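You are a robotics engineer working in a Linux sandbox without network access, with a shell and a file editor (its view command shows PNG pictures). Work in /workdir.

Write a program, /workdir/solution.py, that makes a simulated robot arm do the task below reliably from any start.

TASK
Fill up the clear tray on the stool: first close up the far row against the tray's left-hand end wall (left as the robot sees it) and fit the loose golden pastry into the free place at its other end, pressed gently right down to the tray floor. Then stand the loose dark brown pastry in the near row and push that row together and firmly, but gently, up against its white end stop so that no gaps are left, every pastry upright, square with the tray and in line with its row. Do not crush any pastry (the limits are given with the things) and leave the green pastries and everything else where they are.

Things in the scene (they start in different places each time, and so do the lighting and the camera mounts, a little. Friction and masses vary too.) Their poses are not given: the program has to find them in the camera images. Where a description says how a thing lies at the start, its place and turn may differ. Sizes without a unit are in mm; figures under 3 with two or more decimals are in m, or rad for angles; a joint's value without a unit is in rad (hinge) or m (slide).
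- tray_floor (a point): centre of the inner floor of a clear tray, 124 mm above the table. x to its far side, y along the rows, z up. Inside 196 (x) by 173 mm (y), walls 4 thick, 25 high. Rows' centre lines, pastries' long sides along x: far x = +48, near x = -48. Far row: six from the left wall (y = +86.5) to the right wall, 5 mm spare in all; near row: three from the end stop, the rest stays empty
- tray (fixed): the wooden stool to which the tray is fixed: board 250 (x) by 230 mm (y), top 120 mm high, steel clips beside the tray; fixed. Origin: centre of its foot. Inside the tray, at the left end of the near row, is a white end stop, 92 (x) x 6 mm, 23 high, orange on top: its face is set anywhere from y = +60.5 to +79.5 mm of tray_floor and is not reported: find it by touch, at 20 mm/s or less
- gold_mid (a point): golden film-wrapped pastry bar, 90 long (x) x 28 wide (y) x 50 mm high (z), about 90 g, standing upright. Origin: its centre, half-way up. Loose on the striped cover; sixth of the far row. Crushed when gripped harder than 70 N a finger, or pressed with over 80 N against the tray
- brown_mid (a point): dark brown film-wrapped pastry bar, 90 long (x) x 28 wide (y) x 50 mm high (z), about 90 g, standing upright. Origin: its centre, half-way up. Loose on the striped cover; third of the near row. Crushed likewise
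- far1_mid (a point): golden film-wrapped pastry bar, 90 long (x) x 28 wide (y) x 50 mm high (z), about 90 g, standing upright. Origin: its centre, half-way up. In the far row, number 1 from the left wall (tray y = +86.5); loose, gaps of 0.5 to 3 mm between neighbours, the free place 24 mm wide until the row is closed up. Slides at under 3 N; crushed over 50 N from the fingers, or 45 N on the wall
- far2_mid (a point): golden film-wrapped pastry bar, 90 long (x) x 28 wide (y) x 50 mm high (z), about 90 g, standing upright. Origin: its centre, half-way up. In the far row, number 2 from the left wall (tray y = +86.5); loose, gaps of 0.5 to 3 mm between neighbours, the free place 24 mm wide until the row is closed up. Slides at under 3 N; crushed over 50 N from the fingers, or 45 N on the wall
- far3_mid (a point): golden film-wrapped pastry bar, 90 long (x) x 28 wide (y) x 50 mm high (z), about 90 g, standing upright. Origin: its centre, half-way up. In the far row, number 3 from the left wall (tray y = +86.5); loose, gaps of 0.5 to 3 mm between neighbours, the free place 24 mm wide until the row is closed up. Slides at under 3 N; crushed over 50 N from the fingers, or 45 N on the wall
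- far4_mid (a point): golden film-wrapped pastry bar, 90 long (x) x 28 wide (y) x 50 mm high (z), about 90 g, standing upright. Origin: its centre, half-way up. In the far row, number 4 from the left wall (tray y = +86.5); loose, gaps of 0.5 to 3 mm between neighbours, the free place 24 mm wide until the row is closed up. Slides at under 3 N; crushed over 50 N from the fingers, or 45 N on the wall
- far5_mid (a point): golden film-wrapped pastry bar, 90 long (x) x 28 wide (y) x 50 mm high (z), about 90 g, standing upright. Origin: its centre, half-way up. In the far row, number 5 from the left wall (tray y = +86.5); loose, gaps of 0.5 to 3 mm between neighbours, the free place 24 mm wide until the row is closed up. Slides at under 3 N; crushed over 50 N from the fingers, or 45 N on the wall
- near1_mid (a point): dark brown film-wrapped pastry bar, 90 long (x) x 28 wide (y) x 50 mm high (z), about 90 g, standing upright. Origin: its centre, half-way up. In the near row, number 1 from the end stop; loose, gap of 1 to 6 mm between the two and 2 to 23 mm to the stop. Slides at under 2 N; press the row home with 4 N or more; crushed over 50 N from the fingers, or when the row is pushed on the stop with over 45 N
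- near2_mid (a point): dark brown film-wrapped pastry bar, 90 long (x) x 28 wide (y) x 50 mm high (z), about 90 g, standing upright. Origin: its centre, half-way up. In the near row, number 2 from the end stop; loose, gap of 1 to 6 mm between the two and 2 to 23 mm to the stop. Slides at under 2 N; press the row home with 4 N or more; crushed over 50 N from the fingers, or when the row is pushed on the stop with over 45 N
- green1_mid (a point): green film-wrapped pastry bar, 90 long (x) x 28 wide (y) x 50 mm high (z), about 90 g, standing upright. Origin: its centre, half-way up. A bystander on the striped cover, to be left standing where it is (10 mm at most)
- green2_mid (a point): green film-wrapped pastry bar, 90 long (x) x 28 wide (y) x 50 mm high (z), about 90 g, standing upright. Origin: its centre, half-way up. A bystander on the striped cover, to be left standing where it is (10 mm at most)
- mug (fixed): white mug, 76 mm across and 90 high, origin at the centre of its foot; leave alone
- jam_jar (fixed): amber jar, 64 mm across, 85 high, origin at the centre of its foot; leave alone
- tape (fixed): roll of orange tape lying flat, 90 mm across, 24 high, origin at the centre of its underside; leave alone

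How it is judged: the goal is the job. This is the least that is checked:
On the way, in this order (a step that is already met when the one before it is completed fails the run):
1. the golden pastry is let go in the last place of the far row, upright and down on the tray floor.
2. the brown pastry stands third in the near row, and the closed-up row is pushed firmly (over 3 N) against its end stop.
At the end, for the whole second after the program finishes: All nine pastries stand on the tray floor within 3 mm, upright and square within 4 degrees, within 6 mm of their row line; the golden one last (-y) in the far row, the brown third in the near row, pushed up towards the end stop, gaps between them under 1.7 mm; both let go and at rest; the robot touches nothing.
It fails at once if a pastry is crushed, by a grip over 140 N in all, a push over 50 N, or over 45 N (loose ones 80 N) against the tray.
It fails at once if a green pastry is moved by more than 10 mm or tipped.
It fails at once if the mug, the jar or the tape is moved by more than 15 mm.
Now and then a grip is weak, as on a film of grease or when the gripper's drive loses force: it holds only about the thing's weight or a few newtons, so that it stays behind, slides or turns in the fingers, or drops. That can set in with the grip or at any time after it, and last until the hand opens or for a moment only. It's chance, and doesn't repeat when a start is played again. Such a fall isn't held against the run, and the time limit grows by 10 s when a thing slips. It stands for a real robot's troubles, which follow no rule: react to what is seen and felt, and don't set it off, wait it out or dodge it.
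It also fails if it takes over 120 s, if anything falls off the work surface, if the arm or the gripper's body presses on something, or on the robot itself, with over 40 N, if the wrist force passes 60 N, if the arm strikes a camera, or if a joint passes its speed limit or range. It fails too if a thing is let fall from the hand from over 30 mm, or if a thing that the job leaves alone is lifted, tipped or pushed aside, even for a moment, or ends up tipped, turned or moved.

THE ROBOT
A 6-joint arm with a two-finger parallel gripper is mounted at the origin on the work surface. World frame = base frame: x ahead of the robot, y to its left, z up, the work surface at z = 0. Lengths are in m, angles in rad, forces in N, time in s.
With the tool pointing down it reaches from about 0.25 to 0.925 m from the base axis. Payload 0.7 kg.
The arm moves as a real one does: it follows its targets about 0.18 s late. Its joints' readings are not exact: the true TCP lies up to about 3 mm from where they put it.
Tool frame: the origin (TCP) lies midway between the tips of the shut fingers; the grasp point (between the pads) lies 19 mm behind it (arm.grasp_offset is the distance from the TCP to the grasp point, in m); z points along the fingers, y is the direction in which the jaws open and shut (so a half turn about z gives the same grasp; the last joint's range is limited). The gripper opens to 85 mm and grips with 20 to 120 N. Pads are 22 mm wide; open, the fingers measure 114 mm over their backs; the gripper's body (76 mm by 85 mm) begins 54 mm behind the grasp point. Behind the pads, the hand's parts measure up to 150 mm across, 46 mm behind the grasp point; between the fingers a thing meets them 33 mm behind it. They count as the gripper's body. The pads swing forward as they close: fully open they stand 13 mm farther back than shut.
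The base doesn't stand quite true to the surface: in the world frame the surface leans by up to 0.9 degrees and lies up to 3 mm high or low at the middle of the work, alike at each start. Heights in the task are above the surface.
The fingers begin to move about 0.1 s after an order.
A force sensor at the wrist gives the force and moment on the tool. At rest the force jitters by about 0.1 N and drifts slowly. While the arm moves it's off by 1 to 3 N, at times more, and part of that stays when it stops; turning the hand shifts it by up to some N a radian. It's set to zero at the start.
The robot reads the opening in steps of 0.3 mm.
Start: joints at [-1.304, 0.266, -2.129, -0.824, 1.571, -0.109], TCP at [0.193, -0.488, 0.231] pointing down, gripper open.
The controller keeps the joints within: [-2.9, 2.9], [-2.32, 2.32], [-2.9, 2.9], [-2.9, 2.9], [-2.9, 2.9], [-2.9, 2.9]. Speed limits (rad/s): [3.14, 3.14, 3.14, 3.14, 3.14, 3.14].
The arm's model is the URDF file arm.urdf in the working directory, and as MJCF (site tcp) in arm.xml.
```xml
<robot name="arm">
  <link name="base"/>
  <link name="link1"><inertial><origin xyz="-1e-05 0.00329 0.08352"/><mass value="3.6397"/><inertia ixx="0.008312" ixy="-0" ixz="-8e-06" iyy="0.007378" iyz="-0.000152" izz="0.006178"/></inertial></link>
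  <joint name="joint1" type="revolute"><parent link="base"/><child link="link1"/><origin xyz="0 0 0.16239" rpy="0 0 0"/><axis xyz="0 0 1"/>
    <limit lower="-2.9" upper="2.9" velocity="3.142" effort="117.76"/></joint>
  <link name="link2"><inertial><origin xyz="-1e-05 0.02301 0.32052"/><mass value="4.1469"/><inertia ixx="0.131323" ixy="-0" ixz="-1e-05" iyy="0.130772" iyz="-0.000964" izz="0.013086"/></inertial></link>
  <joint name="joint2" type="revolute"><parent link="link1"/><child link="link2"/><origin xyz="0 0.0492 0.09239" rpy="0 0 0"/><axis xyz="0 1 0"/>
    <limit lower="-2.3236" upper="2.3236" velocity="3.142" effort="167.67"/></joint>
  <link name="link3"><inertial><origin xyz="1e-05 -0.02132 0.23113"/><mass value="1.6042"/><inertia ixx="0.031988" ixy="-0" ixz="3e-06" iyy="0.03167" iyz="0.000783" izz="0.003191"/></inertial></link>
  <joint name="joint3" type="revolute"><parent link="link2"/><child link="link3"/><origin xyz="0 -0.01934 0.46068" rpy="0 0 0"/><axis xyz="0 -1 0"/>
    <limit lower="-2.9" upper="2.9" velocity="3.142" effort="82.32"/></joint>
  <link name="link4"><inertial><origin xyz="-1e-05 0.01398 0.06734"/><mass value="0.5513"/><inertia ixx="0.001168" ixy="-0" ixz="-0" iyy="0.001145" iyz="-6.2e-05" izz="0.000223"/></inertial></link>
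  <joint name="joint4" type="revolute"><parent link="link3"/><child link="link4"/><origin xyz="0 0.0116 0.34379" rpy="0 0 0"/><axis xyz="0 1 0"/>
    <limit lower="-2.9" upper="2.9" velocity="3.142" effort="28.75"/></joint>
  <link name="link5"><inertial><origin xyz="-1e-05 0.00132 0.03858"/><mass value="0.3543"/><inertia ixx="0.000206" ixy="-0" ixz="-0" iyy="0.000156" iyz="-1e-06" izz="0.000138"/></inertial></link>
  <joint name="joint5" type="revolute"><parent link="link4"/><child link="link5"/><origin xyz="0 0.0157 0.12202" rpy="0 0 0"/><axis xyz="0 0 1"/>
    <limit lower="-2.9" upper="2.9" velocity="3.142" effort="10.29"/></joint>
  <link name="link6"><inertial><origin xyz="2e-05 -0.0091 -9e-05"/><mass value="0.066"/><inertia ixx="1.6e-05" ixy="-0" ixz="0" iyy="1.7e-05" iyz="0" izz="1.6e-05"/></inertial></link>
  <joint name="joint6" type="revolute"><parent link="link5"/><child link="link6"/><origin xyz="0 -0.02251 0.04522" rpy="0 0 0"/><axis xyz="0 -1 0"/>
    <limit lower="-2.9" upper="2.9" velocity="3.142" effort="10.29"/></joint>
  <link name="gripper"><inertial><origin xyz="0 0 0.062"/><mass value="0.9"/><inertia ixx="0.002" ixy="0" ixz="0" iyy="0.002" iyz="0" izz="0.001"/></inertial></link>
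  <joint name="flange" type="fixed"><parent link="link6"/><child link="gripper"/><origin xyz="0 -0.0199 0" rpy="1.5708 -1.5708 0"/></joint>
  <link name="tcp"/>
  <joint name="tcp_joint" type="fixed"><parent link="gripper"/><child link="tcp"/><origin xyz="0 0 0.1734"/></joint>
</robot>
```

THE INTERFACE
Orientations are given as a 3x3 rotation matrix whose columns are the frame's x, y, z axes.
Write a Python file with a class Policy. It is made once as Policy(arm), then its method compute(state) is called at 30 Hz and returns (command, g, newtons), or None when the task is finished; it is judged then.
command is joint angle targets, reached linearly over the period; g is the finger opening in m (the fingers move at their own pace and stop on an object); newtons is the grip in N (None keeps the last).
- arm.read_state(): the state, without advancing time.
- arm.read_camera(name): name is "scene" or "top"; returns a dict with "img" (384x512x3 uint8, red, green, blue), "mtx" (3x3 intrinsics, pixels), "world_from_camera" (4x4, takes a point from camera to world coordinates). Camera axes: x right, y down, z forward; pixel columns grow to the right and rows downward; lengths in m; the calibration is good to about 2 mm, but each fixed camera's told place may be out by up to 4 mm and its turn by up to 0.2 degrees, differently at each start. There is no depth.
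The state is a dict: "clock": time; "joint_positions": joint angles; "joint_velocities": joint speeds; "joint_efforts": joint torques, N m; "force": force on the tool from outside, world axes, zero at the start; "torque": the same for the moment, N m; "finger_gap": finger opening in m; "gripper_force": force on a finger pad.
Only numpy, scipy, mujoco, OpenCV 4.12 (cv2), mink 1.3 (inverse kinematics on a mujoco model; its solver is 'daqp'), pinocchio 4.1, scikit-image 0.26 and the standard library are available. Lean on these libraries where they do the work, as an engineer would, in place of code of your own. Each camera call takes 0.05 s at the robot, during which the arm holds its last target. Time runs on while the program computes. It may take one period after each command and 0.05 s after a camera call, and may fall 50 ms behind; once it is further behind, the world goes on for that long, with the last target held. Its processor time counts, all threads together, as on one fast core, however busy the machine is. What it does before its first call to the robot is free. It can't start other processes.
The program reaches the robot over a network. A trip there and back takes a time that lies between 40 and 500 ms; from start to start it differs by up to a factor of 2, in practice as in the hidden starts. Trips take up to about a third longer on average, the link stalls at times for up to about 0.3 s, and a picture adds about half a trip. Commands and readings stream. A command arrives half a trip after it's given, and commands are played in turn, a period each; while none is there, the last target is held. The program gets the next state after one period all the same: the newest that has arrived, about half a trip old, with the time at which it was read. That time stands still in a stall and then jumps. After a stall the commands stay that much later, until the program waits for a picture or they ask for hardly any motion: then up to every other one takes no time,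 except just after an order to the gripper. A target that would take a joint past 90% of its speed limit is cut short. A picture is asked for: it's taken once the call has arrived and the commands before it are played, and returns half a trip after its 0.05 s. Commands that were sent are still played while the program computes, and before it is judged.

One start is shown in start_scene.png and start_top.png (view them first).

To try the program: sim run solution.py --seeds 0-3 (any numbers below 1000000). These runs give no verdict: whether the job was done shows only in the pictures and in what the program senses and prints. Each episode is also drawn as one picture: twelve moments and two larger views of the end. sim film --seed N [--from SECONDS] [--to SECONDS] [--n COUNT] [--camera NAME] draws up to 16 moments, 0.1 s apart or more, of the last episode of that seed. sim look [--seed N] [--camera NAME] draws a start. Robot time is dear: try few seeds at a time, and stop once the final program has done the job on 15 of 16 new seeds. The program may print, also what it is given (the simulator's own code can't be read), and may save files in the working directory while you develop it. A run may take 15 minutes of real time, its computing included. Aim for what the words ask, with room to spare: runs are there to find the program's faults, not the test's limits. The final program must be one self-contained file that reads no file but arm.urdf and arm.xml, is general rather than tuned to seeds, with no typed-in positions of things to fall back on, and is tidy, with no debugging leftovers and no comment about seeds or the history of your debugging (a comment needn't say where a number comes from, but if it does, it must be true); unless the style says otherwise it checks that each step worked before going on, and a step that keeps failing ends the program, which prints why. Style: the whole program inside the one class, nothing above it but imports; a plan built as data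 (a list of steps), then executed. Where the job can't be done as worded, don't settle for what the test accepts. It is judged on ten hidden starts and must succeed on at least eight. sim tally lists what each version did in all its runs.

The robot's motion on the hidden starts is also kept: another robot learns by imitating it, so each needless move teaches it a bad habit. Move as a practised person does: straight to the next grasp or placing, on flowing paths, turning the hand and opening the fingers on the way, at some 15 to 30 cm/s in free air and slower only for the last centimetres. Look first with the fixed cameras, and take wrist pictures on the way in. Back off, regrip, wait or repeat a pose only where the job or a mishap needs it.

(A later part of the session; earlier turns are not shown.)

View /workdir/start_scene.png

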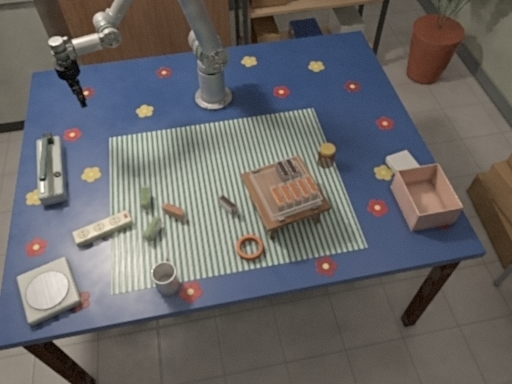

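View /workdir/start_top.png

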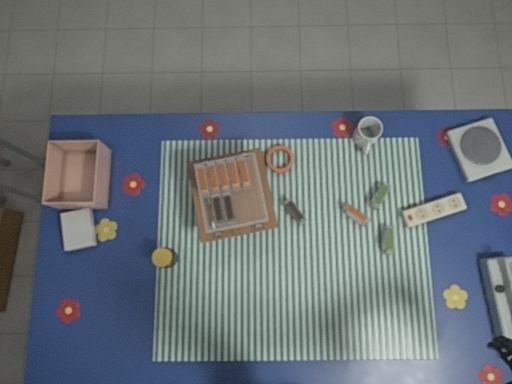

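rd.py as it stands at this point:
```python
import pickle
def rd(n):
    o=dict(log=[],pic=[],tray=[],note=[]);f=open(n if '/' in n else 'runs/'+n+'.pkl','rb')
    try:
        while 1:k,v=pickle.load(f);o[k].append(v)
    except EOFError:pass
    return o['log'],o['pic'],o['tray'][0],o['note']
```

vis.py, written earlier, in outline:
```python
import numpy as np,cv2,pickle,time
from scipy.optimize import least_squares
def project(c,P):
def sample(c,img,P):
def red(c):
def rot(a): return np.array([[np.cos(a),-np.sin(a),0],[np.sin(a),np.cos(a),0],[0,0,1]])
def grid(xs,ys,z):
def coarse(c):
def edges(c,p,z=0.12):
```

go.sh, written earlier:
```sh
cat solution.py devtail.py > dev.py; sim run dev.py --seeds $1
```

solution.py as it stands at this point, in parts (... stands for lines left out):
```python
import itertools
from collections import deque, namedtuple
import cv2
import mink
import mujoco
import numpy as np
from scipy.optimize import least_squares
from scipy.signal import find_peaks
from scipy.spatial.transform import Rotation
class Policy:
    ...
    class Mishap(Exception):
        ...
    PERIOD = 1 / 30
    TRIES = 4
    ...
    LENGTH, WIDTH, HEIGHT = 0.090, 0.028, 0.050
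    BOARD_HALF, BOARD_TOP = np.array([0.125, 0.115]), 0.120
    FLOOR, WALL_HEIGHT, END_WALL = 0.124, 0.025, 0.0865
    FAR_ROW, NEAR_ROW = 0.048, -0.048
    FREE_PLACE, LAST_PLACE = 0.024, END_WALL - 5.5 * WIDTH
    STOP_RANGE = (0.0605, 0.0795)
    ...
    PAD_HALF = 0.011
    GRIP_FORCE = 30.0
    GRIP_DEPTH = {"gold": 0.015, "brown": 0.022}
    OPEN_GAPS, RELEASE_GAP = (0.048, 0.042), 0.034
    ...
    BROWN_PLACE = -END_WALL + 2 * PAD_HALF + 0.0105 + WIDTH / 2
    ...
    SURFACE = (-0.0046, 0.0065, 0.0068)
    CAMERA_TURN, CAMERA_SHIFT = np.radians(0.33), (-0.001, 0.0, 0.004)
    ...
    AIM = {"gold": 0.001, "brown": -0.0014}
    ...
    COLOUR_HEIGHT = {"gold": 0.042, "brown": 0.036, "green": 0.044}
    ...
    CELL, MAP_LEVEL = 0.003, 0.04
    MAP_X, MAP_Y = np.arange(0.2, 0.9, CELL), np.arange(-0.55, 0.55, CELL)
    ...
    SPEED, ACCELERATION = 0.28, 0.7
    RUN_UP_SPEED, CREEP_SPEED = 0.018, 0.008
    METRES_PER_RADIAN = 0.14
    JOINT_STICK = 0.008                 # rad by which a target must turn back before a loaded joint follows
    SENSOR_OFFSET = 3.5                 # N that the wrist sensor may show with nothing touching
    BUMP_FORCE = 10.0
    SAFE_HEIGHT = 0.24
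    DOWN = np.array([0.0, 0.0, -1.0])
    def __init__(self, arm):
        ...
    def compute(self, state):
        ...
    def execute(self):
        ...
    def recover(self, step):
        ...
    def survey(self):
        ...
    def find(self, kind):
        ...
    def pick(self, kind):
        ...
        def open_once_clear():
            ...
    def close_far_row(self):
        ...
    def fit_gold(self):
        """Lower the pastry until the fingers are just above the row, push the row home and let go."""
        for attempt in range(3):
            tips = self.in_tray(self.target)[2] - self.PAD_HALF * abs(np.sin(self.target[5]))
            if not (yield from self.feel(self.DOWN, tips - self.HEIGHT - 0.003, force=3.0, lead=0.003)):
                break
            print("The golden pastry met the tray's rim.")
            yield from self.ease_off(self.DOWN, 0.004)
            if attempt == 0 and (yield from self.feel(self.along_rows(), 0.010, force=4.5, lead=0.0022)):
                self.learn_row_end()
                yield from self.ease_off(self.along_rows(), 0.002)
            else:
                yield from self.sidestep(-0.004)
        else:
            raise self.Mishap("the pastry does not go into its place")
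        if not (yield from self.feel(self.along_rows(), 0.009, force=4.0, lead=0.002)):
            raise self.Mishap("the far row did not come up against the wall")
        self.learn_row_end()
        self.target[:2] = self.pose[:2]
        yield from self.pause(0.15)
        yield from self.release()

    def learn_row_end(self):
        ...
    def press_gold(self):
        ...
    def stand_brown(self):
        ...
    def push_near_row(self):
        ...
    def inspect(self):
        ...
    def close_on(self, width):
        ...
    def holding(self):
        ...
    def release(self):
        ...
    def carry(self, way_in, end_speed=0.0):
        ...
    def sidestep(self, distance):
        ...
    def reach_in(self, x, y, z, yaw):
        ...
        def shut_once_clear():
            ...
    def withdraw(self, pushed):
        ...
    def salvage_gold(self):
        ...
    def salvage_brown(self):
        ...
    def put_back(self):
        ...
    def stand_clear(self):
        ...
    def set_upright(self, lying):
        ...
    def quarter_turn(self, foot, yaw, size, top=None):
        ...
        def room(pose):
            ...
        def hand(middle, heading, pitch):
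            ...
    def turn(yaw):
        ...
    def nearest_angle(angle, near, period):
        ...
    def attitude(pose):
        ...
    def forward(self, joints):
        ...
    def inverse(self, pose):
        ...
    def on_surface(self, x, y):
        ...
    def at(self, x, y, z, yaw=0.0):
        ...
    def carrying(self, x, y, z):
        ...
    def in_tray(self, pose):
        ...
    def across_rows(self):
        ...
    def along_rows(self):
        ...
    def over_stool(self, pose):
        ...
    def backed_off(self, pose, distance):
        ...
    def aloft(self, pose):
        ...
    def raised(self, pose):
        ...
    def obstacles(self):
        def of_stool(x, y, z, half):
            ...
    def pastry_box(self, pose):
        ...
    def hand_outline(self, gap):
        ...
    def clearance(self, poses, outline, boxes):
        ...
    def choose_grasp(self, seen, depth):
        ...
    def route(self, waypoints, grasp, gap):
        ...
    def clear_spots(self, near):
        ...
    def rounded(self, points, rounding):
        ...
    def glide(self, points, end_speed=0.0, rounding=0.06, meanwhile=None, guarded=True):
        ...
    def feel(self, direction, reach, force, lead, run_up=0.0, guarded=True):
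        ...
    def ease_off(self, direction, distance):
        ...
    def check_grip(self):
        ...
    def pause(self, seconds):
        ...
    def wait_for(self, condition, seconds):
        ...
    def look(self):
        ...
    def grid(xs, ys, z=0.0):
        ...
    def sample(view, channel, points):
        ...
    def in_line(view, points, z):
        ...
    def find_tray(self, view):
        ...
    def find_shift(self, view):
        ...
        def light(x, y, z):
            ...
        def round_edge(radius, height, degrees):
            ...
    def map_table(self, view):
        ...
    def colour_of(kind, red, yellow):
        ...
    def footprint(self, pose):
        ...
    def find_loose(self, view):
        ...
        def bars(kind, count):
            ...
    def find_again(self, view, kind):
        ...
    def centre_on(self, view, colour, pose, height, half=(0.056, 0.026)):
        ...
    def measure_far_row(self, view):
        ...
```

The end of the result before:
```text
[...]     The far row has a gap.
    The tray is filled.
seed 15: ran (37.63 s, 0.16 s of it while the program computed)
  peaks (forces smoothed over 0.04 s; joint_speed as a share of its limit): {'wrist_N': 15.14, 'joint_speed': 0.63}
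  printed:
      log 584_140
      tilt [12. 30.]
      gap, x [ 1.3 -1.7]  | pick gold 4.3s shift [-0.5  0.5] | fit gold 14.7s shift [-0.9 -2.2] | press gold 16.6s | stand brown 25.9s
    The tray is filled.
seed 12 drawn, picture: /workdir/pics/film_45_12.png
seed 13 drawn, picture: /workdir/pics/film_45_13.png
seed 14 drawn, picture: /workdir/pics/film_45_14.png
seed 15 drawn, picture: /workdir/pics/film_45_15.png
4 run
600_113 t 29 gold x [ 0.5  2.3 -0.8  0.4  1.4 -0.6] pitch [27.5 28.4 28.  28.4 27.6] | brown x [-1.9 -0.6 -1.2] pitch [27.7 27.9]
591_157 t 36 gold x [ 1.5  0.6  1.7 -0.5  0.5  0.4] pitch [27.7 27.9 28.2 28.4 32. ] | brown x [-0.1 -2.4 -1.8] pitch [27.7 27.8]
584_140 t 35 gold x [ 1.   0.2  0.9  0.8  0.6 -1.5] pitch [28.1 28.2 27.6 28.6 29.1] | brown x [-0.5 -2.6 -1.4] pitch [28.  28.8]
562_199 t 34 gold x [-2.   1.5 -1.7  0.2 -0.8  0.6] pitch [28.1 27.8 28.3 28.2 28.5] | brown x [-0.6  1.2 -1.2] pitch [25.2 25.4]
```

```bash
cd /workdir && cat plot.py; python plot.py 591_157 3 6.5 13; python plot.py 562_199 6 17 26
```

View /workdir/pics/film_45_14.png

View /workdir/z1.png

```text
import pickle,numpy as np,sys
from vis import rot
np.set_printoptions(precision=1,suppress=True,linewidth=200)
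from rd import rd;L,_,T,_=rd(sys.argv[1]);step=int(sys.argv[2]);R=rot(T[3])
for i,l in enumerate(L):
    if i%step==0 and float(sys.argv[3])<=l['clock']<=float(sys.argv[4]):
        print('%.2f'%l['clock'],l['tag'],(l['cmd'][:3]-T[:3])@R*1e3,(l['pos'][:3]-T[:3])@R*1e3,l['force']@R,'%.1f %.1f'%(l['finger_gap']*1e3,l['gripper_force']))
6.58 close far row [ 49.3 -83.   65.6] [  45.9 -105.1   75. ] [ 0.6  0.4 -0.3] 27.3 31.2
6.68 close far row [ 49.3 -81.2  65.6] [ 47.2 -96.7  71.2] [ 0.4  0.6 -0.8] 27.3 31.2
6.75 close far row [ 49.3 -79.4  65.6] [ 48.5 -92.9  69.9] [ 0.3  0.9 -0.9] 27.3 31.2
6.88 close far row [ 49.3 -77.6  65.6] [ 50.1 -88.1  68.4] [ 0.   0.2 -1. ] 27.3 31.2
6.99 close far row [ 49.3 -75.8  65.6] [ 50.9 -85.2  67.7] [-0.3  0.1 -0.5] 27.3 31.2
7.09 close far row [ 49.3 -74.   65.6] [ 50.3 -83.1  66.8] [-0.2 -0.2 -1. ] 27.3 31.2
7.19 close far row [ 49.3 -72.2  65.6] [ 49.9 -81.2  66.3] [ 0.2 -0.2 -0.9] 27.3 31.2
7.29 close far row [ 49.3 -72.1  65.6] [ 49.7 -79.3  66.1] [ 0.3 -0.1 -0.6] 27.3 31.2
7.39 close far row [ 49.3 -72.1  65.6] [ 49.5 -77.4  65.9] [ 0.2 -0.2 -0.9] 27.3 31.2
7.49 close far row [ 49.3 -72.1  65.6] [ 49.4 -75.6  65.8] [ 0.4 -0.5 -0.6] 27.3 31.2
7.58 close far row [ 49.3 -71.9  65.6] [ 49.4 -74.1  65.7] [ 0.1 -0.5 -0.8] 27.3 31.2
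7.62 close far row [ 49.3 -71.1  65.6] [ 49.4 -73.4  65.7] [-0.2 -0.4 -0.8] 27.3 31.2
7.77 fit gold [ 49.3 -70.6  65.4] [ 49.3 -72.4  65.6] [ 0.1 -1.  -0.7] 27.3 31.2
7.82 fit gold [ 49.3 -70.6  64.6] [ 49.3 -72.3  65.6] [-0.  -0.9 -0.9] 27.3 31.2
7.99 fit gold [ 49.3 -70.6  63.8] [ 49.3 -72.1  65.6] [ 0.3 -0.9 -0.8] 27.3 31.2
8.07 fit gold [ 49.3 -70.6  63. ] [ 49.3 -71.8  65.6] [ 0.2 -1.  -0.6] 27.3 31.2
8.17 fit gold [ 49.3 -70.6  62.5] [ 49.3 -71.3  65.6] [ 0.4 -1.9 -0.3] 27.3 31.2
8.28 fit gold [ 49.3 -70.6  62.4] [ 49.4 -71.2  65.6] [ 0.2 -3.  -0.4] 27.3 31.1
8.38 fit gold [ 49.3 -70.6  61.7] [ 49.4 -71.2  65. ] [-0.  -3.3 -0. ] 27.3 31.2
8.48 fit gold [ 49.3 -70.6  60.9] [ 49.3 -71.2  64.1] [ 0.1 -3.8  0.2] 27.3 31.2
8.57 fit gold [ 49.3 -70.6  60.3] [ 49.3 -71.2  63.4] [ 0.1 -4.2 -0.1] 27.3 31.2
8.65 fit gold [ 49.3 -70.6  59.8] [ 49.3 -71.2  62.8] [ 0.  -4.5 -0.1] 27.3 31.2
8.78 fit gold [ 49.3 -70.6  59.4] [ 49.3 -71.1  62.4] [-0.  -5.2  0.3] 27.3 31.2
8.87 fit gold [ 49.3 -70.6  59. ] [ 49.4 -71.1  62. ] [-0.  -5.2 -0. ] 27.3 31.2
8.99 fit gold [ 49.3 -70.6  58.2] [ 49.3 -71.1  61.1] [ 0.3 -5.1 -0.1] 27.3 31.2
9.09 fit gold [ 49.3 -70.6  57.5] [ 49.3 -71.1  60.5] [ 0.1 -4.9  0. ] 27.3 31.2
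9.18 fit gold [ 49.3 -70.6  56.9] [ 49.3 -71.1  59.9] [ 0.1 -5.   0.1] 27.3 31.2
9.26 fit gold [ 49.3 -70.6  56.5] [ 49.3 -71.1  59.5] [ 0.1 -5.2 -0. ] 27.3 31.2
9.39 fit gold [ 49.3 -70.6  55.9] [ 49.3 -71.1  58.8] [-0.1 -4.9 -0.2] 27.3 31.2
9.40 fit gold [ 49.3 -70.6  55.8] [ 49.3 -71.1  58.8] [-0.2 -5.  -0. ] 27.3 31.2
9.58 fit gold [ 49.3 -70.6  55.3] [ 49.3 -71.1  57.6] [-0.4 -4.7  0.3] 27.3 31.2
9.69 fit gold [ 49.3 -70.6  54.5] [ 49.3 -71.1  57. ] [-0.1 -4.9  0.2] 27.3 31.2
9.79 fit gold [ 49.3 -70.6  53.7] [ 49.3 -71.1  56.7] [-0.3 -4.9  0.2] 27.3 31.2
9.89 fit gold [ 49.3 -70.6  53.2] [ 49.3 -71.1  56.2] [-0.  -4.6 -0.2] 27.3 31.2
9.98 fit gold [ 49.3 -70.6  53. ] [ 49.3 -71.1  55.7] [-0.3 -4.7  0.2] 27.3 31.2
10.07 fit gold [ 49.3 -70.1  53. ] [ 49.3 -71.1  55.2] [ 0.  -4.8 -0.2] 27.3 31.2
10.19 fit gold [ 49.3 -69.3  53. ] [ 49.3 -71.1  54.2] [-0.1 -4.9 -0.2] 27.3 31.2
10.29 fit gold [ 49.3 -69.   53. ] [ 49.3 -71.   53.6] [-0.  -6.3  0.3] 27.3 31.3
10.38 fit gold [ 49.3 -69.   53. ] [ 49.3 -71.   53.3] [-0.  -6.4  0.3] 27.3 31.3
10.48 fit gold [ 49.3 -68.8  53. ] [ 49.3 -71.   53.1] [ 0.1 -7.3  0.2] 27.3 31.3
10.58 fit gold [ 49.4 -70.9  53. ] [ 49.4 -70.9  53.2] [ 0.4 -9.2  0.4] 27.3 31.3
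10.67 fit gold [ 49.4 -70.9  53. ] [ 49.4 -70.8  53.2] [  0.  -10.    0.5] 27.3 31.3
10.78 fit gold [ 49.4 -70.9  53. ] [ 49.4 -70.8  53.2] [ -0.2 -10.2   0.6] 27.3 31.3
10.85 fit gold [ 49.4 -70.9  53. ] [ 49.4 -70.8  53.2] [  0.2 -10.5   0.5] 27.3 31.3
10.99 press gold [ 49.4 -70.9  53. ] [ 49.4 -70.8  53.2] [  0.2 -10.5   0.5] 27.3 31.3
11.07 press gold [ 49.4 -70.9  53. ] [ 49.5 -69.5  53.2] [ 0.7 -0.4  0.4] 32.8 0.0
11.16 press gold [ 49.4 -70.9  52.7] [ 49.5 -69.3  53.1] [-0.   0.  -0.2] 34.1 0.0
11.26 press gold [ 49.4 -70.9  51.9] [ 49.5 -69.3  53.2] [ 0.   0.1 -0.2] 34.1 0.0
11.38 press gold [ 49.4 -70.9  51.3] [ 49.5 -69.3  53.1] [ 0.2 -0.1 -0.2] 29.4 0.0
11.44 press gold [ 49.4 -70.9  51.3] [ 49.5 -69.3  53.1] [-0.   0.1 -0.2] 19.5 0.0
11.57 press gold [ 49.4 -70.9  51.1] [ 49.5 -69.4  53. ] [ 0.  -0.1  0.1] 1.0 0.0
11.69 press gold [ 49.4 -70.9  50.5] [ 49.4 -69.5  52.1] [ 0.3 -0.1 -0.1] 0.0 0.0
11.78 press gold [ 49.4 -70.9  49.7] [ 49.3 -69.5  51.5] [ 0.3 -0.  -0.1] 0.0 0.0
11.89 press gold [ 49.4 -70.9  49.3] [ 49.2 -69.5  51.1] [ 0.2  0.  -0.2] 0.0 0.0
11.99 press gold [ 49.4 -70.9  49.3] [ 49.3 -69.5  51.2] [ 0.2 -0.1 -0.1] 0.0 0.0
12.09 press gold [ 49.4 -70.9  49.2] [ 49.4 -69.5  51. ] [ 0.1  0.1 -0.1] 0.0 0.0
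12.19 press gold [ 49.4 -70.9  48.6] [ 49.4 -69.6  50.4] [ 0.2  0.3 -0.2] 0.0 0.0
12.28 press gold [ 49.4 -70.9  48.4] [ 49.6 -69.9  50.2] [-0.1  0.6  2. ] 0.0 0.9
12.38 pick brown [ 49.4 -70.9  49.1] [ 49.8 -70.2  50.2] [-1.5  2.7  3.8] 0.0 1.9
12.49 pick brown [ 49.4 -70.9  54.6] [ 49.9 -70.2  50.2] [-1.9  2.8  4.7] 0.0 2.5
12.59 pick brown [ 49.4 -70.9  65.6] [ 50.1 -70.2  50.1] [-2.5  3.4  7.7] 0.0 3.9
12.69 pick brown [ 47.5 -73.3  72. ] [ 50.2 -70.2  50.1] [-3.   3.3  8.5] 0.0 4.2
12.78 pick brown [ 41.1 -81.3  74.1] [ 50.3 -70.2  50.1] [-2.7  3.4  8.3] 0.0 4.2
12.88 pick brown [ 30.4 -94.7  71.5] [ 50.1 -70.2  50.1] [4.  3.1 7.9] 0.0 4.0
12.98 pick brown [  15.9 -112.9   64.5] [ 46.3 -70.4  51. ] [-0.4  0.8 -1. ] 0.0 0.0
17.02 stand brown [ -29.2 -510.3  -80.7] [ -28.9 -511.   -99.1] [0.  0.2 3. ] 27.6 30.6
17.24 stand brown [ -29.2 -509.7  -39.7] [ -28.9 -511.   -99.1] [-0.9  0.4  6.1] 27.6 30.9
17.42 stand brown [ -30.  -495.3   -7.7] [ -29.  -511.   -99.1] [ 1.7 -1.   4.3] 27.6 30.7
17.64 stand brown [ -31.8 -462.    12.1] [ -31.3 -509.4  -79.7] [ 0.   0.  -1.2] 27.6 30.2
17.76 stand brown [ -34.5 -411.2   25.3] [ -32.3 -508.8  -57.4] [ 0.4 -0.8 -0.7] 27.6 30.2
18.02 stand brown [ -37.3 -358.8   38.5] [ -31.6 -496.4  -10.8] [ 0.2 -0.5 -0.1] 27.6 30.1
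18.19 stand brown [ -40.1 -306.3   51.8] [ -32.7 -469.9    6.8] [ 1.2 -1.5 -0.8] 27.6 30.1
18.39 stand brown [ -42.9 -253.9   65.1] [ -34.9 -422.    21.2] [ 0.3  0.8 -0.6] 27.6 30.2
18.63 stand brown [ -45.7 -201.4   78.3] [ -37.8 -359.    37.4] [ 0.3 -0.8 -0.6] 27.6 30.1
18.83 stand brown [ -48.5 -149.    91.6] [ -40.3 -306.6   50.7] [ 0.3 -1.1 -1.1] 27.6 30.1
19.02 stand brown [-51.3 -96.5 104.9] [ -42.6 -258.6   62.9] [ 0.9 -1.  -0.5] 27.6 30.1
19.23 stand brown [-53.5 -55.  109.1] [ -49.  -201.6   74.5] [ 0.5 -0.7 -0. ] 27.6 30.1
19.44 stand brown [-54.2 -41.5  95.5] [ -51.4 -147.5   88.3] [ 0.6 -0.5 -0.7] 27.6 30.1
19.62 stand brown [-53.5 -41.5  72. ] [ -53.5 -100.3   99.9] [ 0.6  0.1 -0.5] 27.6 30.1
19.84 stand brown [-51.4 -41.5  60.9] [-55.6 -58.6 106.4] [0.1 0.3 0.2] 27.6 30.1
19.98 stand brown [-50.2 -41.5  56.9] [-54.1 -46.2  98.8] [ 1.   0.6 -0.5] 27.6 30.1
20.20 stand brown [-50.2 -41.5  56.8] [-51.8 -42.6  76.5] [ 0.4 -1.1 -0.8] 27.6 30.1
20.42 stand brown [-50.2 -41.5  56.8] [-50.8 -42.1  62.3] [ 0.8 -1.1 -1. ] 27.6 30.1
20.62 stand brown [-50.2 -41.5  55.7] [-50.1 -41.7  57.6] [ 0.4 -0.7 -1.2] 27.6 30.1
20.80 stand brown [-50.2 -41.5  54.1] [-50.1 -41.5  57.1] [ 0.4 -0.7 -0.8] 27.6 30.1
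21.02 stand brown [-50.2 -41.5  53.5] [-50.1 -41.5  56.5] [ 0.6 -0.9 -0.9] 27.6 30.1
21.23 stand brown [-50.2 -41.5  52.3] [-50.2 -41.5  55. ] [ 0.6 -0.6 -0.7] 27.6 30.1
21.44 stand brown [-50.2 -41.5  51. ] [-50.2 -41.5  54. ] [ 0.7 -0.6 -0.6] 27.6 30.1
21.51 stand brown [-50.2 -41.5  50.7] [-50.2 -41.6  53.7] [ 0.7 -0.5 -0.7] 27.6 30.1
21.83 stand brown [-50.2 -41.5  49.9] [-50.2 -41.5  51.6] [ 0.8 -0.7 -0.6] 27.6 30.1
22.02 stand brown [-50.2 -41.5  46.8] [-50.2 -41.5  51.4] [ 0.8 -0.6 -0.6] 27.6 30.1
22.21 stand brown [-50.2 -41.5  43.2] [-50.2 -41.5  50.8] [ 0.8 -0.4 -0.6] 27.6 30.1
22.44 stand brown [-50.2 -41.5  39.6] [-50.1 -41.5  49.4] [ 0.8 -0.5 -0.3] 27.6 30.1
22.62 stand brown [-50.2 -41.5  36. ] [-50.2 -41.5  46.4] [ 0.2 -0.6 -0.7] 27.6 30.1
22.79 stand brown [-50.2 -41.5  32.4] [-50.2 -41.5  43.4] [ 0.7 -0.4 -0.7] 27.6 30.1
23.04 stand brown [-50.2 -41.5  29.8] [-50.2 -41.5  38.9] [ 0.7 -0.4 -0.9] 27.6 30.1
23.24 stand brown [-50.2 -41.5  29.8] [-50.2 -41.5  35.3] [ 0.4 -0.4 -1. ] 27.6 30.1
23.43 stand brown [-50.2 -41.5  29.8] [-50.2 -41.5  31.9] [ 0.6 -0.6 -0.9] 27.6 30.1
23.62 stand brown [-50.2 -41.5  28.3] [-50.3 -41.5  30. ] [ 0.8 -0.7 -0.7] 27.6 30.1
23.71 stand brown [-50.2 -41.5  28.1] [-50.2 -41.5  29.9] [ 0.7 -0.8 -0.6] 27.6 30.1
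24.04 stand brown [-50.2 -41.5  27.5] [-50.  -41.4  29.3] [ 0.2 -1.   0.8] 27.8 6.4
24.23 stand brown [-50.2 -41.5  26.9] [-50.  -41.4  28.7] [ 0.6 -0.6  0.3] 27.8 6.3
24.44 stand brown [-50.2 -41.5  26.1] [-50.1 -41.5  27.9] [ 0.5 -0.5  0.5] 27.8 6.3
24.64 stand brown [-50.2 -41.5  25.3] [-50.2 -41.5  27.1] [ 0.5 -0.6  0.4] 27.8 6.3
24.83 stand brown [-50.2 -41.5  24.8] [-50.2 -41.5  26.4] [ 0.5 -0.3  0.5] 27.8 6.3
25.03 stand brown [-50.2 -41.5  26. ] [-50.2 -41.5  25.7] [ 0.4 -0.1  0.3] 27.8 6.3
25.23 stand brown [-50.2 -41.5  26. ] [-50.2 -41.5  25. ] [ 0.5 -0.5  0.5] 27.8 6.3
25.42 push near row [-50.2 -41.5  40. ] [-50.2 -41.5  24.9] [ 0.6 -0.8  0.1] 33.8 0.0
25.63 push near row [-50.2 -42.2  63.1] [-50.5 -41.6  24.7] [ 0.7 -0.8  0.2] 34.1 0.0
25.79 push near row [-50.1 -46.4  64. ] [-53.1 -42.2  25.9] [ 0.3 -0.5 -0.7] 34.1 0.0
```

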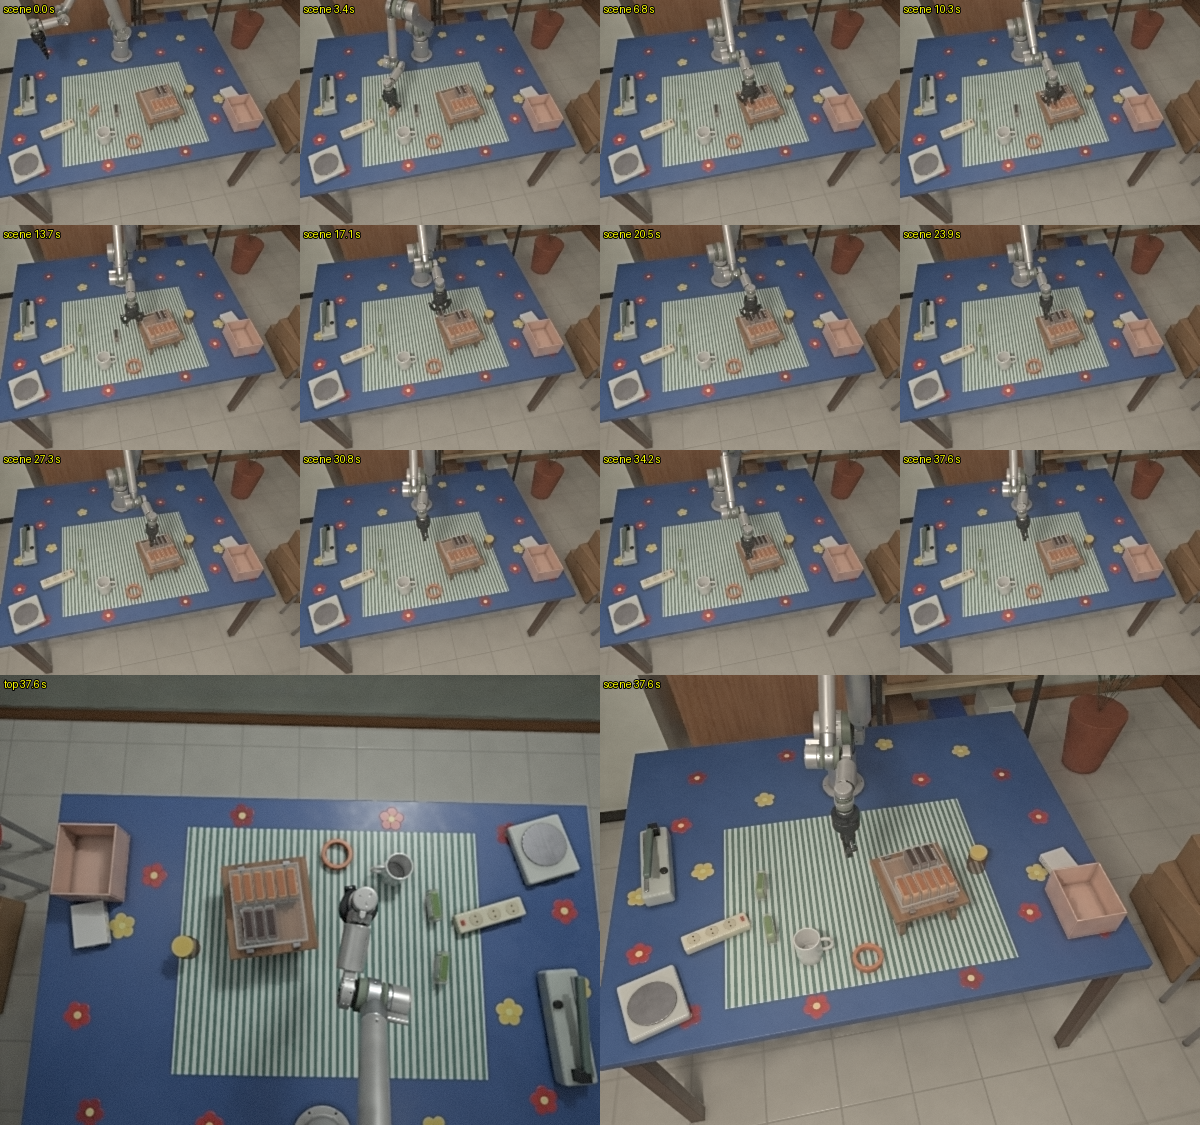

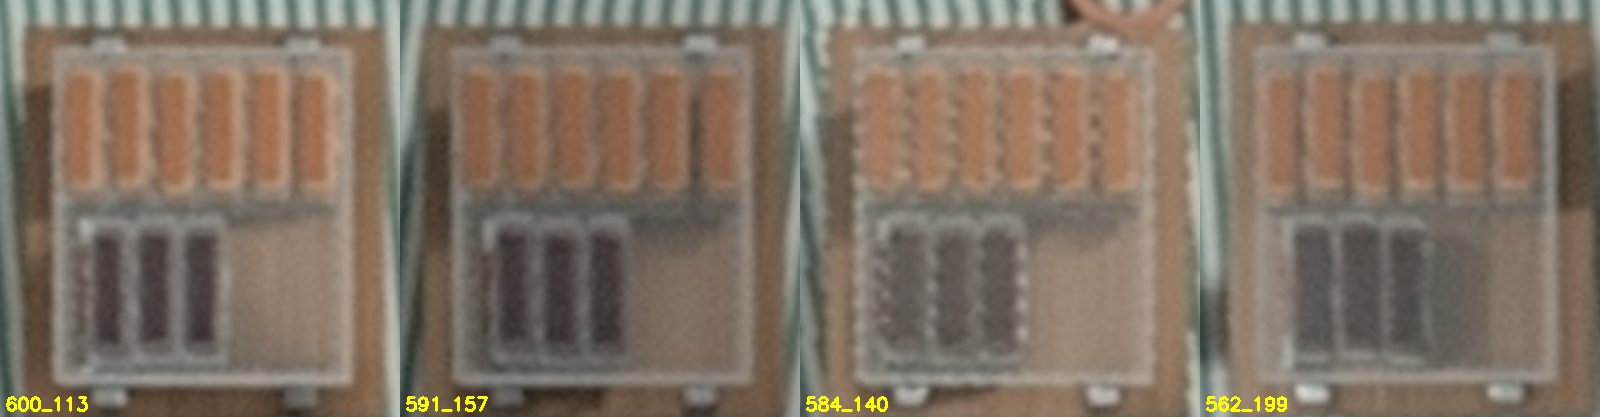

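```bash
cd /workdir && cat > t9.py <<'E'
import numpy as np,glob,solution
from rd import rd
from vis import rot
np.set_printoptions(precision=1,suppress=True,linewidth=200)
import sys
class Arm:
    def read_camera(s,n): return s.c
a=Arm();p=solution.Policy(a)
def raw(d):
    d=dict(d);c=d['world_from_camera']=d['world_from_camera'].copy();c[:3,:3]=p.turn(-p.CAMERA_TURN)@c[:3,:3];c[:3,3]-=p.CAMERA_SHIFT;return d
for f in sum([sorted(glob.glob(x+'/*.pkl')) for x in sys.argv[1:]],[]):
    L,P,T,N=rd(f);R=rot(T[3])
    if P[-1]['tag']!='inspect': continue
    a.c=raw(P[-1]);p.tray=T;m=np.array(p.measure_far_row(p.look()))*1e3
    I=[i for i,l in enumerate(L) if l['tag'] in('fit gold','press gold')]
    k=next(i for i in I if L[i]['finger_gap']>.029);j=I[-1]
    pos=lambda i:(L[i]['pos'][:3]-T[:3])@R*1e3
    F=np.array([l['force']@R for l in L[j:j+25]]);jj=F[:,2].argmax()
    print(f,m,'rel F',L[k-2]['force']@R,'M',L[k-2]['torque']@R*100,'pad %.0f'%L[k-2]['gripper_force'],'spring',pos(k+4)-pos(k-2),'press F',F[jj],'move',pos(j+jj)-pos(k+4))
E
python t9.py runs_v1 runs
```

```text
runs_v1/478_159.pkl [ 0.5 -4.2] rel F [-0.1 -8.5 -0.2] M [-167.4   -5.9   25.8] pad 32 spring [0.1 0.8 0. ] press F [-1.5  0.2  9.1] move [ 1.5 -0.8 -2.8]
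runs_v1/499_287.pkl [ 0.5 -2.4] rel F [ 1.3 -6.1  0.6] M [-142.8   -6.5   19.2] pad 32 spring [-0.   0.6  0.1] press F [0.3 0.5 8.9] move [ 1.   0.1 -2.7]
runs_v1/503_99.pkl [ 0.5 -1.1] rel F [ 0.6 -7.9  0.1] M [-147.5  -10.8   18. ] pad 31 spring [-0.   0.6  0. ] press F [-2.7 -0.4 10.3] move [ 1.3 -0.6 -3.1]
runs_v1/551_330.pkl [ 1.5 -1.6] rel F [ 2.  -9.7  0.5] M [-192.5    5.2   29.2] pad 33 spring [-0.3  1.1 -0.3] press F [4.8 0.4 9.1] move [ 1.1 -0.9 -2.6]
runs_v1/560_269.pkl [ 1.  -1.5] rel F [-1.5 -7.4 -0.3] M [-153.3   25.9   29.6] pad 32 spring [-0.1  0.6  0.1] press F [-0.1 -3.5 11.7] move [ 0.3  0.  -2.1]
runs_v1/561_268.pkl [0.8 2.1] rel F [-1.7 -7.2 -0.4] M [-146.6   27.6   21.2] pad 32 spring [-0.1  0.5  0.1] press F [ -5.2 -15.   20. ] move [ 0.8 -1.1 -2. ]
runs_v1/579_72.pkl [ 0.3 -0.8] rel F [ 1.1 -7.2 -0.1] M [-142.3   -5.2   22.2] pad 32 spring [0.1 0.6 0.1] press F [ 3.6 -0.1  8.6] move [ 1.  -0.6 -2.9]
runs_v1/583_124.pkl [ 0.5 -0.6] rel F [-0.8 -6.9  0.6] M [-139.5    9.4  -14.9] pad 31 spring [-0.   0.6  0. ] press F [2.3 0.7 8.5] move [ 1.2 -0.5 -2.8]
runs_v1/594_135.pkl [ 0.3 -3. ] rel F [-0.9 -7.8  0.2] M [-141.3   -0.1   12.1] pad 32 spring [-0.   0.6 -0. ] press F [-1.7 -0.7  7.8] move [ 1.1  0.1 -2.7]
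runs_v1/604_64.pkl [ 3.5 -3.8] rel F [ 0.7 -7.3  1.5] M [-146.2   -6.2    5.9] pad 11 spring [-0.1  0.7 -0. ] press F [-0.9 -0.2  7.6] move [ 1.2  0.  -3.2]
runs_v1/609_174.pkl [ 0.5 -1.4] rel F [ 0.1 -6.7 -0.2] M [-144.   -10.9   23. ] pad 32 spring [-0.   0.7 -0. ] press F [2.  0.3 8.3] move [ 1.  -0.1 -3. ]
runs/562_199.pkl [0.5 0.4] rel F [ 0.8 -7.9  0.4] M [-148.6   -7.1   21.1] pad 31 spring [-0.   0.7  0.1] press F [-2.1 -2.3  8. ] move [ 1.   0.2 -2.7]
runs/584_140.pkl [ 1.3 -1.7] rel F [-0.6 -8.2  0.6] M [-153.7    1.1   29.3] pad 31 spring [-0.2  0.9 -0.8] press F [1.2 0.9 8.8] move [ 1.4 -0.5 -3. ]
runs/591_157.pkl [4.  0.2] rel F [ 1.2 -9.8  0.1] M [-183.5  -20.6   18.7] pad 13 spring [ 0.1  1.5 -0. ] press F [-3.   3.3  8.5] move [ 0.7 -0.9 -3. ]
runs/600_113.pkl [ 0.5 -0.8] rel F [ 0.5 -7.2  0.2] M [-132.9   -8.2   13.9] pad 14 spring [-0.1  0.6 -0. ] press F [ 2.4 -0.1  8. ] move [ 1.  -0.4 -2.8]
```

```bash
cd /workdir && python - <<'E'
s=open('solution.py').read()
def sub(a,b):
    global s
    assert s.count(a)==1,a; s=s.replace(a,b)
sub("""        yield from self.pause(0.15)
        yield from self.release()
""","""        # Opened slowly, the fingers keep the pastry against its neighbour while it slides down.
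        for self.gap in np.linspace(self.WIDTH - 0.001, self.RELEASE_GAP, 12):
            yield
        yield from self.release()
""")
open('solution.py','w').write(s)
E
mkdir -p runs_v2a; mv runs/* runs_v2a/; sh go.sh 14,137,181; python t9.py runs; python plot.py 591_157 1 10.2 12.6
```

```text
seed 14: ran (38.09 s, 0.23 s of it while the program computed)
  peaks (forces smoothed over 0.04 s; joint_speed as a share of its limit): {'wrist_N': 11.4, 'joint_speed': 0.63}
  printed:
      log 591_157
      gap, x [ 1.5 -2. ]  | pick gold 4.1s shift [ 1.5 -1. ] | fit gold 11.3s shift [ 1.9 -3.2] | press gold 12.8s | stand brown 22.4s
    The far row has a gap.
    The tray is filled.
seed 137: ran (52.39 s, 0.18 s of it while the program computed)
  peaks (forces smoothed over 0.04 s; joint_speed as a share of its limit): {'wrist_N': 15.97, 'joint_speed': 0.64}
  printed:
      log 473_56
      tilt [ 0. 20.]
    17.6 s, stand brown: the pastry slipped out of the fingers.
    24.6 s, stand brown: the pastry slipped out of the fingers.
      gap, x [3.8 1. ]  | pick gold 5.0s shift [0. 0.] | fit gold 11.4s shift [ 0.1 -1.2] | press gold 13.8s | stand brown 36.2s
    The far row has a gap.
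    The tray is filled.
seed 181: ran (39.93 s, 0.22 s of it while the program computed)
  peaks (forces smoothed over 0.04 s; joint_speed as a share of its limit): {'wrist_N': 15.54, 'joint_speed': 0.64}
  printed:
      log 493_73
      tilt [ 0. 30.]
      gap, x [3.3 0.8]  | pick gold 4.8s shift [0. 0.] | fit gold 10.7s shift [ 0.1 -1.8] | press gold 13.2s | stand brown 22.6s
    The far row has a gap.
    The tray is filled.
seed 14 drawn, picture: /workdir/pics/film_48_14.png
seed 137 drawn, picture: /workdir/pics/film_48_137.png
seed 181 drawn, picture: /workdir/pics/film_48_181.png
3 run
runs/473_56.pkl [3.8 1. ] rel F [-1.  -8.7  0.1] M [-169.1  -25.4   81.5] pad 31 spring [ 0.1  0.8 -0.1] press F [-3.5  2.  10. ] move [ 1.9 -1.  -6.9]
runs/493_73.pkl [3.3 0.8] rel F [ 0.3 -1.5 -0.9] M [-22.8 -36.3  14.4] pad 1 spring [ 0.   0.4 -0. ] press F [ 0.8 -0.3  8.9] move [ 2.7 -0.8 -8.7]
runs/591_157.pkl [ 1.5 -2. ] rel F [ 0.7 -2.4  0.1] M [-49.3  -4.2   2.1] pad 2 spring [0.1 0.6 0. ] press F [1.4 0.1 7.7] move [ 1.  -0.3 -3. ]
10.22 fit gold [ 48.9 -69.5  53. ] [ 48.9 -71.2  54. ] [ 0.2 -2.5 -0.2] 27.3 31.2
10.25 fit gold [ 48.9 -69.3  53. ] [ 48.8 -71.2  53.7] [ 0.  -2.5 -0. ] 27.3 31.2
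10.28 fit gold [ 48.9 -69.2  53. ] [ 48.8 -71.2  53.6] [ 0.1 -2.5 -0.2] 27.3 31.2
10.32 fit gold [ 48.9 -69.2  53. ] [ 48.8 -71.2  53.4] [ 0.2 -2.3 -0.3] 27.3 31.2
10.33 fit gold [ 48.9 -69.2  53. ] [ 48.8 -71.2  53.3] [ 0.2 -2.6 -0.3] 27.3 31.2
10.37 fit gold [ 48.9 -69.2  53. ] [ 48.8 -71.2  53.2] [ 0.1 -2.4 -0.5] 27.3 31.2
10.40 fit gold [ 48.9 -69.1  53. ] [ 48.8 -71.2  53.1] [-0.1 -2.6 -0.3] 27.3 31.2
10.44 fit gold [ 48.9 -69.   53. ] [ 48.8 -71.2  53. ] [-0.1 -3.6 -0.3] 27.3 31.2
10.47 fit gold [ 48.9 -68.9  53. ] [ 48.9 -71.1  53. ] [ 0.2 -4.6 -0.5] 27.3 31.2
10.51 fit gold [ 48.9 -68.8  53. ] [ 48.9 -71.1  53.1] [ 0.2 -5.6 -0.3] 27.3 31.2
10.54 fit gold [ 48.9 -68.7  53. ] [ 48.9 -71.   53.1] [ 0.3 -6.6 -0.3] 27.3 31.2
10.57 fit gold [ 48.9 -68.6  53. ] [ 48.9 -71.   53.1] [ 0.7 -7.1 -0.3] 27.3 31.1
10.61 fit gold [ 48.9 -71.   53. ] [ 48.9 -71.   53.1] [ 0.  -7.3 -0.3] 27.3 31.2
10.63 fit gold [ 48.9 -71.   53. ] [ 49.  -71.   53.1] [ 0.4 -7.6 -0.4] 27.3 31.2
10.66 fit gold [ 48.9 -71.   53. ] [ 49.  -71.   53.1] [ 0.3 -8.  -0.3] 27.3 31.2
10.69 fit gold [ 48.9 -71.   53. ] [ 49.  -71.   53.1] [ 0.1 -8.3 -0.2] 27.3 31.2
10.72 fit gold [ 48.9 -71.   53. ] [ 49.  -70.9  53.1] [ 0.4 -8.4 -0.1] 27.3 31.2
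10.78 fit gold [ 48.9 -71.   53. ] [ 49.  -70.9  53.1] [ 0.2 -8.8 -0.1] 27.3 31.2
10.81 fit gold [ 48.9 -71.   53. ] [ 49.  -70.9  53.2] [ 0.1 -8.6 -0.2] 27.3 31.2
10.83 fit gold [ 48.9 -71.   53. ] [ 49.  -70.9  53.1] [ 0.3 -9.  -0.1] 27.3 31.2
10.84 fit gold [ 48.9 -71.   53. ] [ 49.  -70.9  53.2] [ 0.2 -8.9 -0.1] 27.3 31.2
10.88 fit gold [ 48.9 -71.   53. ] [ 49.  -70.9  53.1] [ 0.2 -9.1 -0. ] 27.3 31.2
10.91 fit gold [ 48.9 -71.   53. ] [ 49.  -70.9  53.2] [ 0.3 -9.  -0.1] 27.3 31.2
10.98 fit gold [ 48.9 -71.   53. ] [ 49.  -70.9  53.2] [ 0.3 -8.9 -0. ] 27.3 31.2
11.02 fit gold [ 48.9 -71.   53. ] [ 49.  -70.9  53.2] [ 0.7 -8.5 -0.6] 27.6 15.4
11.03 fit gold [ 48.9 -71.   53. ] [ 49.  -70.6  53.1] [ 0.7 -2.4  0.1] 28.1 1.5
11.06 fit gold [ 48.9 -71.   53. ] [ 49.  -70.3  53.1] [ 0.4 -1.1  0.1] 28.6 0.5
11.09 fit gold [ 48.9 -71.   53. ] [ 49.  -70.1  53.2] [ 0.5 -0.2 -0.1] 29.4 0.1
11.12 fit gold [ 48.9 -71.   53. ] [ 49.  -70.   53.1] [0.2 0.2 0. ] 29.9 0.0
11.15 fit gold [ 48.9 -71.   53. ] [ 49.  -70.   53.1] [-0.   0.3  0.1] 30.4 0.0
11.18 fit gold [ 48.9 -71.   53. ] [ 49.  -70.   53.1] [-0.2 -0.   0.1] 30.7 0.0
11.22 fit gold [ 48.9 -71.   53. ] [ 49.1 -70.   53.2] [-0.   0.2  0. ] 31.5 0.0
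11.25 fit gold [ 48.9 -71.   53. ] [ 49.1 -70.   53.1] [ 0.2 -0.  -0.1] 32.0 0.0
11.28 press gold [ 48.9 -71.   53. ] [ 49.1 -70.   53.2] [ 0.2 -0.  -0.2] 32.5 0.0
11.32 press gold [ 48.9 -71.   53. ] [ 49.  -70.   53.1] [ 0.   0.2 -0.2] 33.3 0.0
11.37 press gold [ 48.9 -71.   53. ] [ 49.  -70.   53.1] [ 0.1  0.1 -0.2] 34.1 0.0
11.40 press gold [ 48.9 -71.   53. ] [ 49.1 -70.   53.2] [ 0.2  0.1 -0.1] 34.1 0.0
11.40 press gold [ 48.9 -71.   53. ] [ 49.1 -70.   53.2] [ 0.2  0.1 -0.1] 34.1 0.0
11.40 press gold [ 48.9 -71.   53. ] [ 49.1 -70.   53.2] [ 0.2  0.1 -0.1] 34.1 0.0
11.47 press gold [ 48.9 -71.   52.7] [ 49.  -70.   53.1] [ 0.3  0.1 -0.3] 34.1 0.0
11.50 press gold [ 48.9 -71.   52.5] [ 49.1 -70.   53.1] [ 0.  -0.  -0.2] 34.1 0.0
11.53 press gold [ 48.9 -71.   52.2] [ 49.1 -70.   53.1] [0.1 0.1 0. ] 34.1 0.0
11.59 press gold [ 48.9 -71.   51.9] [ 49.  -70.   53.1] [ 0.1  0.1 -0.1] 34.1 0.0
11.62 press gold [ 48.9 -71.   51.7] [ 49.1 -70.   53.1] [0.3 0.3 0. ] 34.1 0.0
11.68 press gold [ 48.9 -71.   51.4] [ 49.  -70.   53.1] [ 0.2  0.1 -0. ] 34.1 0.0
11.72 press gold [ 48.9 -71.   51.3] [ 49.1 -70.   53.1] [-0.1  0.1  0.1] 32.5 0.0
11.74 press gold [ 48.9 -71.   51.3] [ 49.  -70.1  53.1] [-0.  -0.2 -0.1] 29.4 0.0
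11.78 press gold [ 48.9 -71.   51.3] [ 49.  -70.1  53.1] [ 0.1 -0.4 -0.2] 24.4 0.0
11.81 press gold [ 48.9 -71.   51.3] [ 49.  -70.1  53.2] [ 0.3  0.2 -0.3] 19.5 0.0
11.85 press gold [ 48.9 -71.   51.3] [ 49.  -70.1  53.1] [ 0.2  0.  -0.3] 13.3 0.0
11.88 press gold [ 48.9 -71.   51.3] [ 49.  -70.2  53.1] [ 0.1  0.1 -0.5] 8.3 0.0
11.92 press gold [ 48.9 -71.   51.1] [ 49.  -70.2  53.1] [ 0.   0.1 -0.1] 3.1 0.0
11.95 press gold [ 48.9 -71.   51. ] [ 49.  -70.2  52.9] [0.1 0.1 0.1] 0.3 0.0
11.98 press gold [ 48.9 -71.   50.8] [ 49.  -70.2  52.6] [-0.1 -0.  -0.3] 0.0 0.0
12.02 press gold [ 48.9 -71.   50.6] [ 49.  -70.2  52.4] [-0.2 -0.1 -0.1] 0.0 0.0
12.05 press gold [ 48.9 -71.   50.4] [ 48.9 -70.2  52.2] [ 0.1  0.3 -0.1] 0.0 0.0
12.08 press gold [ 48.9 -71.   50.1] [ 48.9 -70.2  51.9] [-0.  -0.1 -0.2] 0.0 0.0
12.12 press gold [ 48.9 -71.   49.9] [ 48.9 -70.2  51.7] [ 0.   0.3 -0.2] 0.0 0.0
12.15 press gold [ 48.9 -71.   49.7] [ 48.8 -70.2  51.5] [ 0.   0.2 -0.1] 0.0 0.0
12.18 press gold [ 48.9 -71.   49.5] [ 48.8 -70.2  51.3] [ 0.1  0.2 -0.2] 0.0 0.0
12.22 press gold [ 48.9 -71.   49.4] [ 48.7 -70.2  51.2] [ 0.2  0.1 -0.2] 0.0 0.0
12.25 press gold [ 48.9 -71.   49.3] [ 48.7 -70.2  51.1] [ 0.1  0.1 -0.4] 0.0 0.0
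12.28 press gold [ 48.9 -71.   49.3] [ 48.7 -70.2  51.1] [-0.   0.2 -0.4] 0.0 0.0
12.31 press gold [ 48.9 -71.   49.3] [ 48.8 -70.2  51.1] [ 0.1  0.2 -0. ] 0.0 0.0
12.34 press gold [ 48.9 -71.   49.3] [ 48.8 -70.2  51.1] [ 0.1  0.3 -0.2] 0.0 0.0
12.38 press gold [ 48.9 -71.   49.3] [ 48.9 -70.2  51.1] [ 0.1  0.1 -0.2] 0.0 0.0
12.41 press gold [ 48.9 -71.   49.2] [ 48.9 -70.2  51. ] [-0.  0.  0.] 0.0 0.0
12.44 press gold [ 48.9 -71.   49.1] [ 48.9 -70.2  50.9] [-0.   0.1 -0.1] 0.0 0.0
12.48 press gold [ 48.9 -71.   48.9] [ 48.9 -70.2  50.7] [0.1 0.2 0. ] 0.0 0.0
12.52 press gold [ 48.9 -71.   48.8] [ 48.9 -70.2  50.6] [0.2 0.2 0.2] 0.0 0.0
12.55 press gold [ 48.9 -71.   48.5] [ 48.9 -70.2  50.3] [ 0.6  0.2 -0.4] 0.0 0.0
12.58 press gold [ 48.9 -71.   48.4] [ 48.9 -70.2  50.2] [-0.6  0.3  2. ] 0.0 1.2
```

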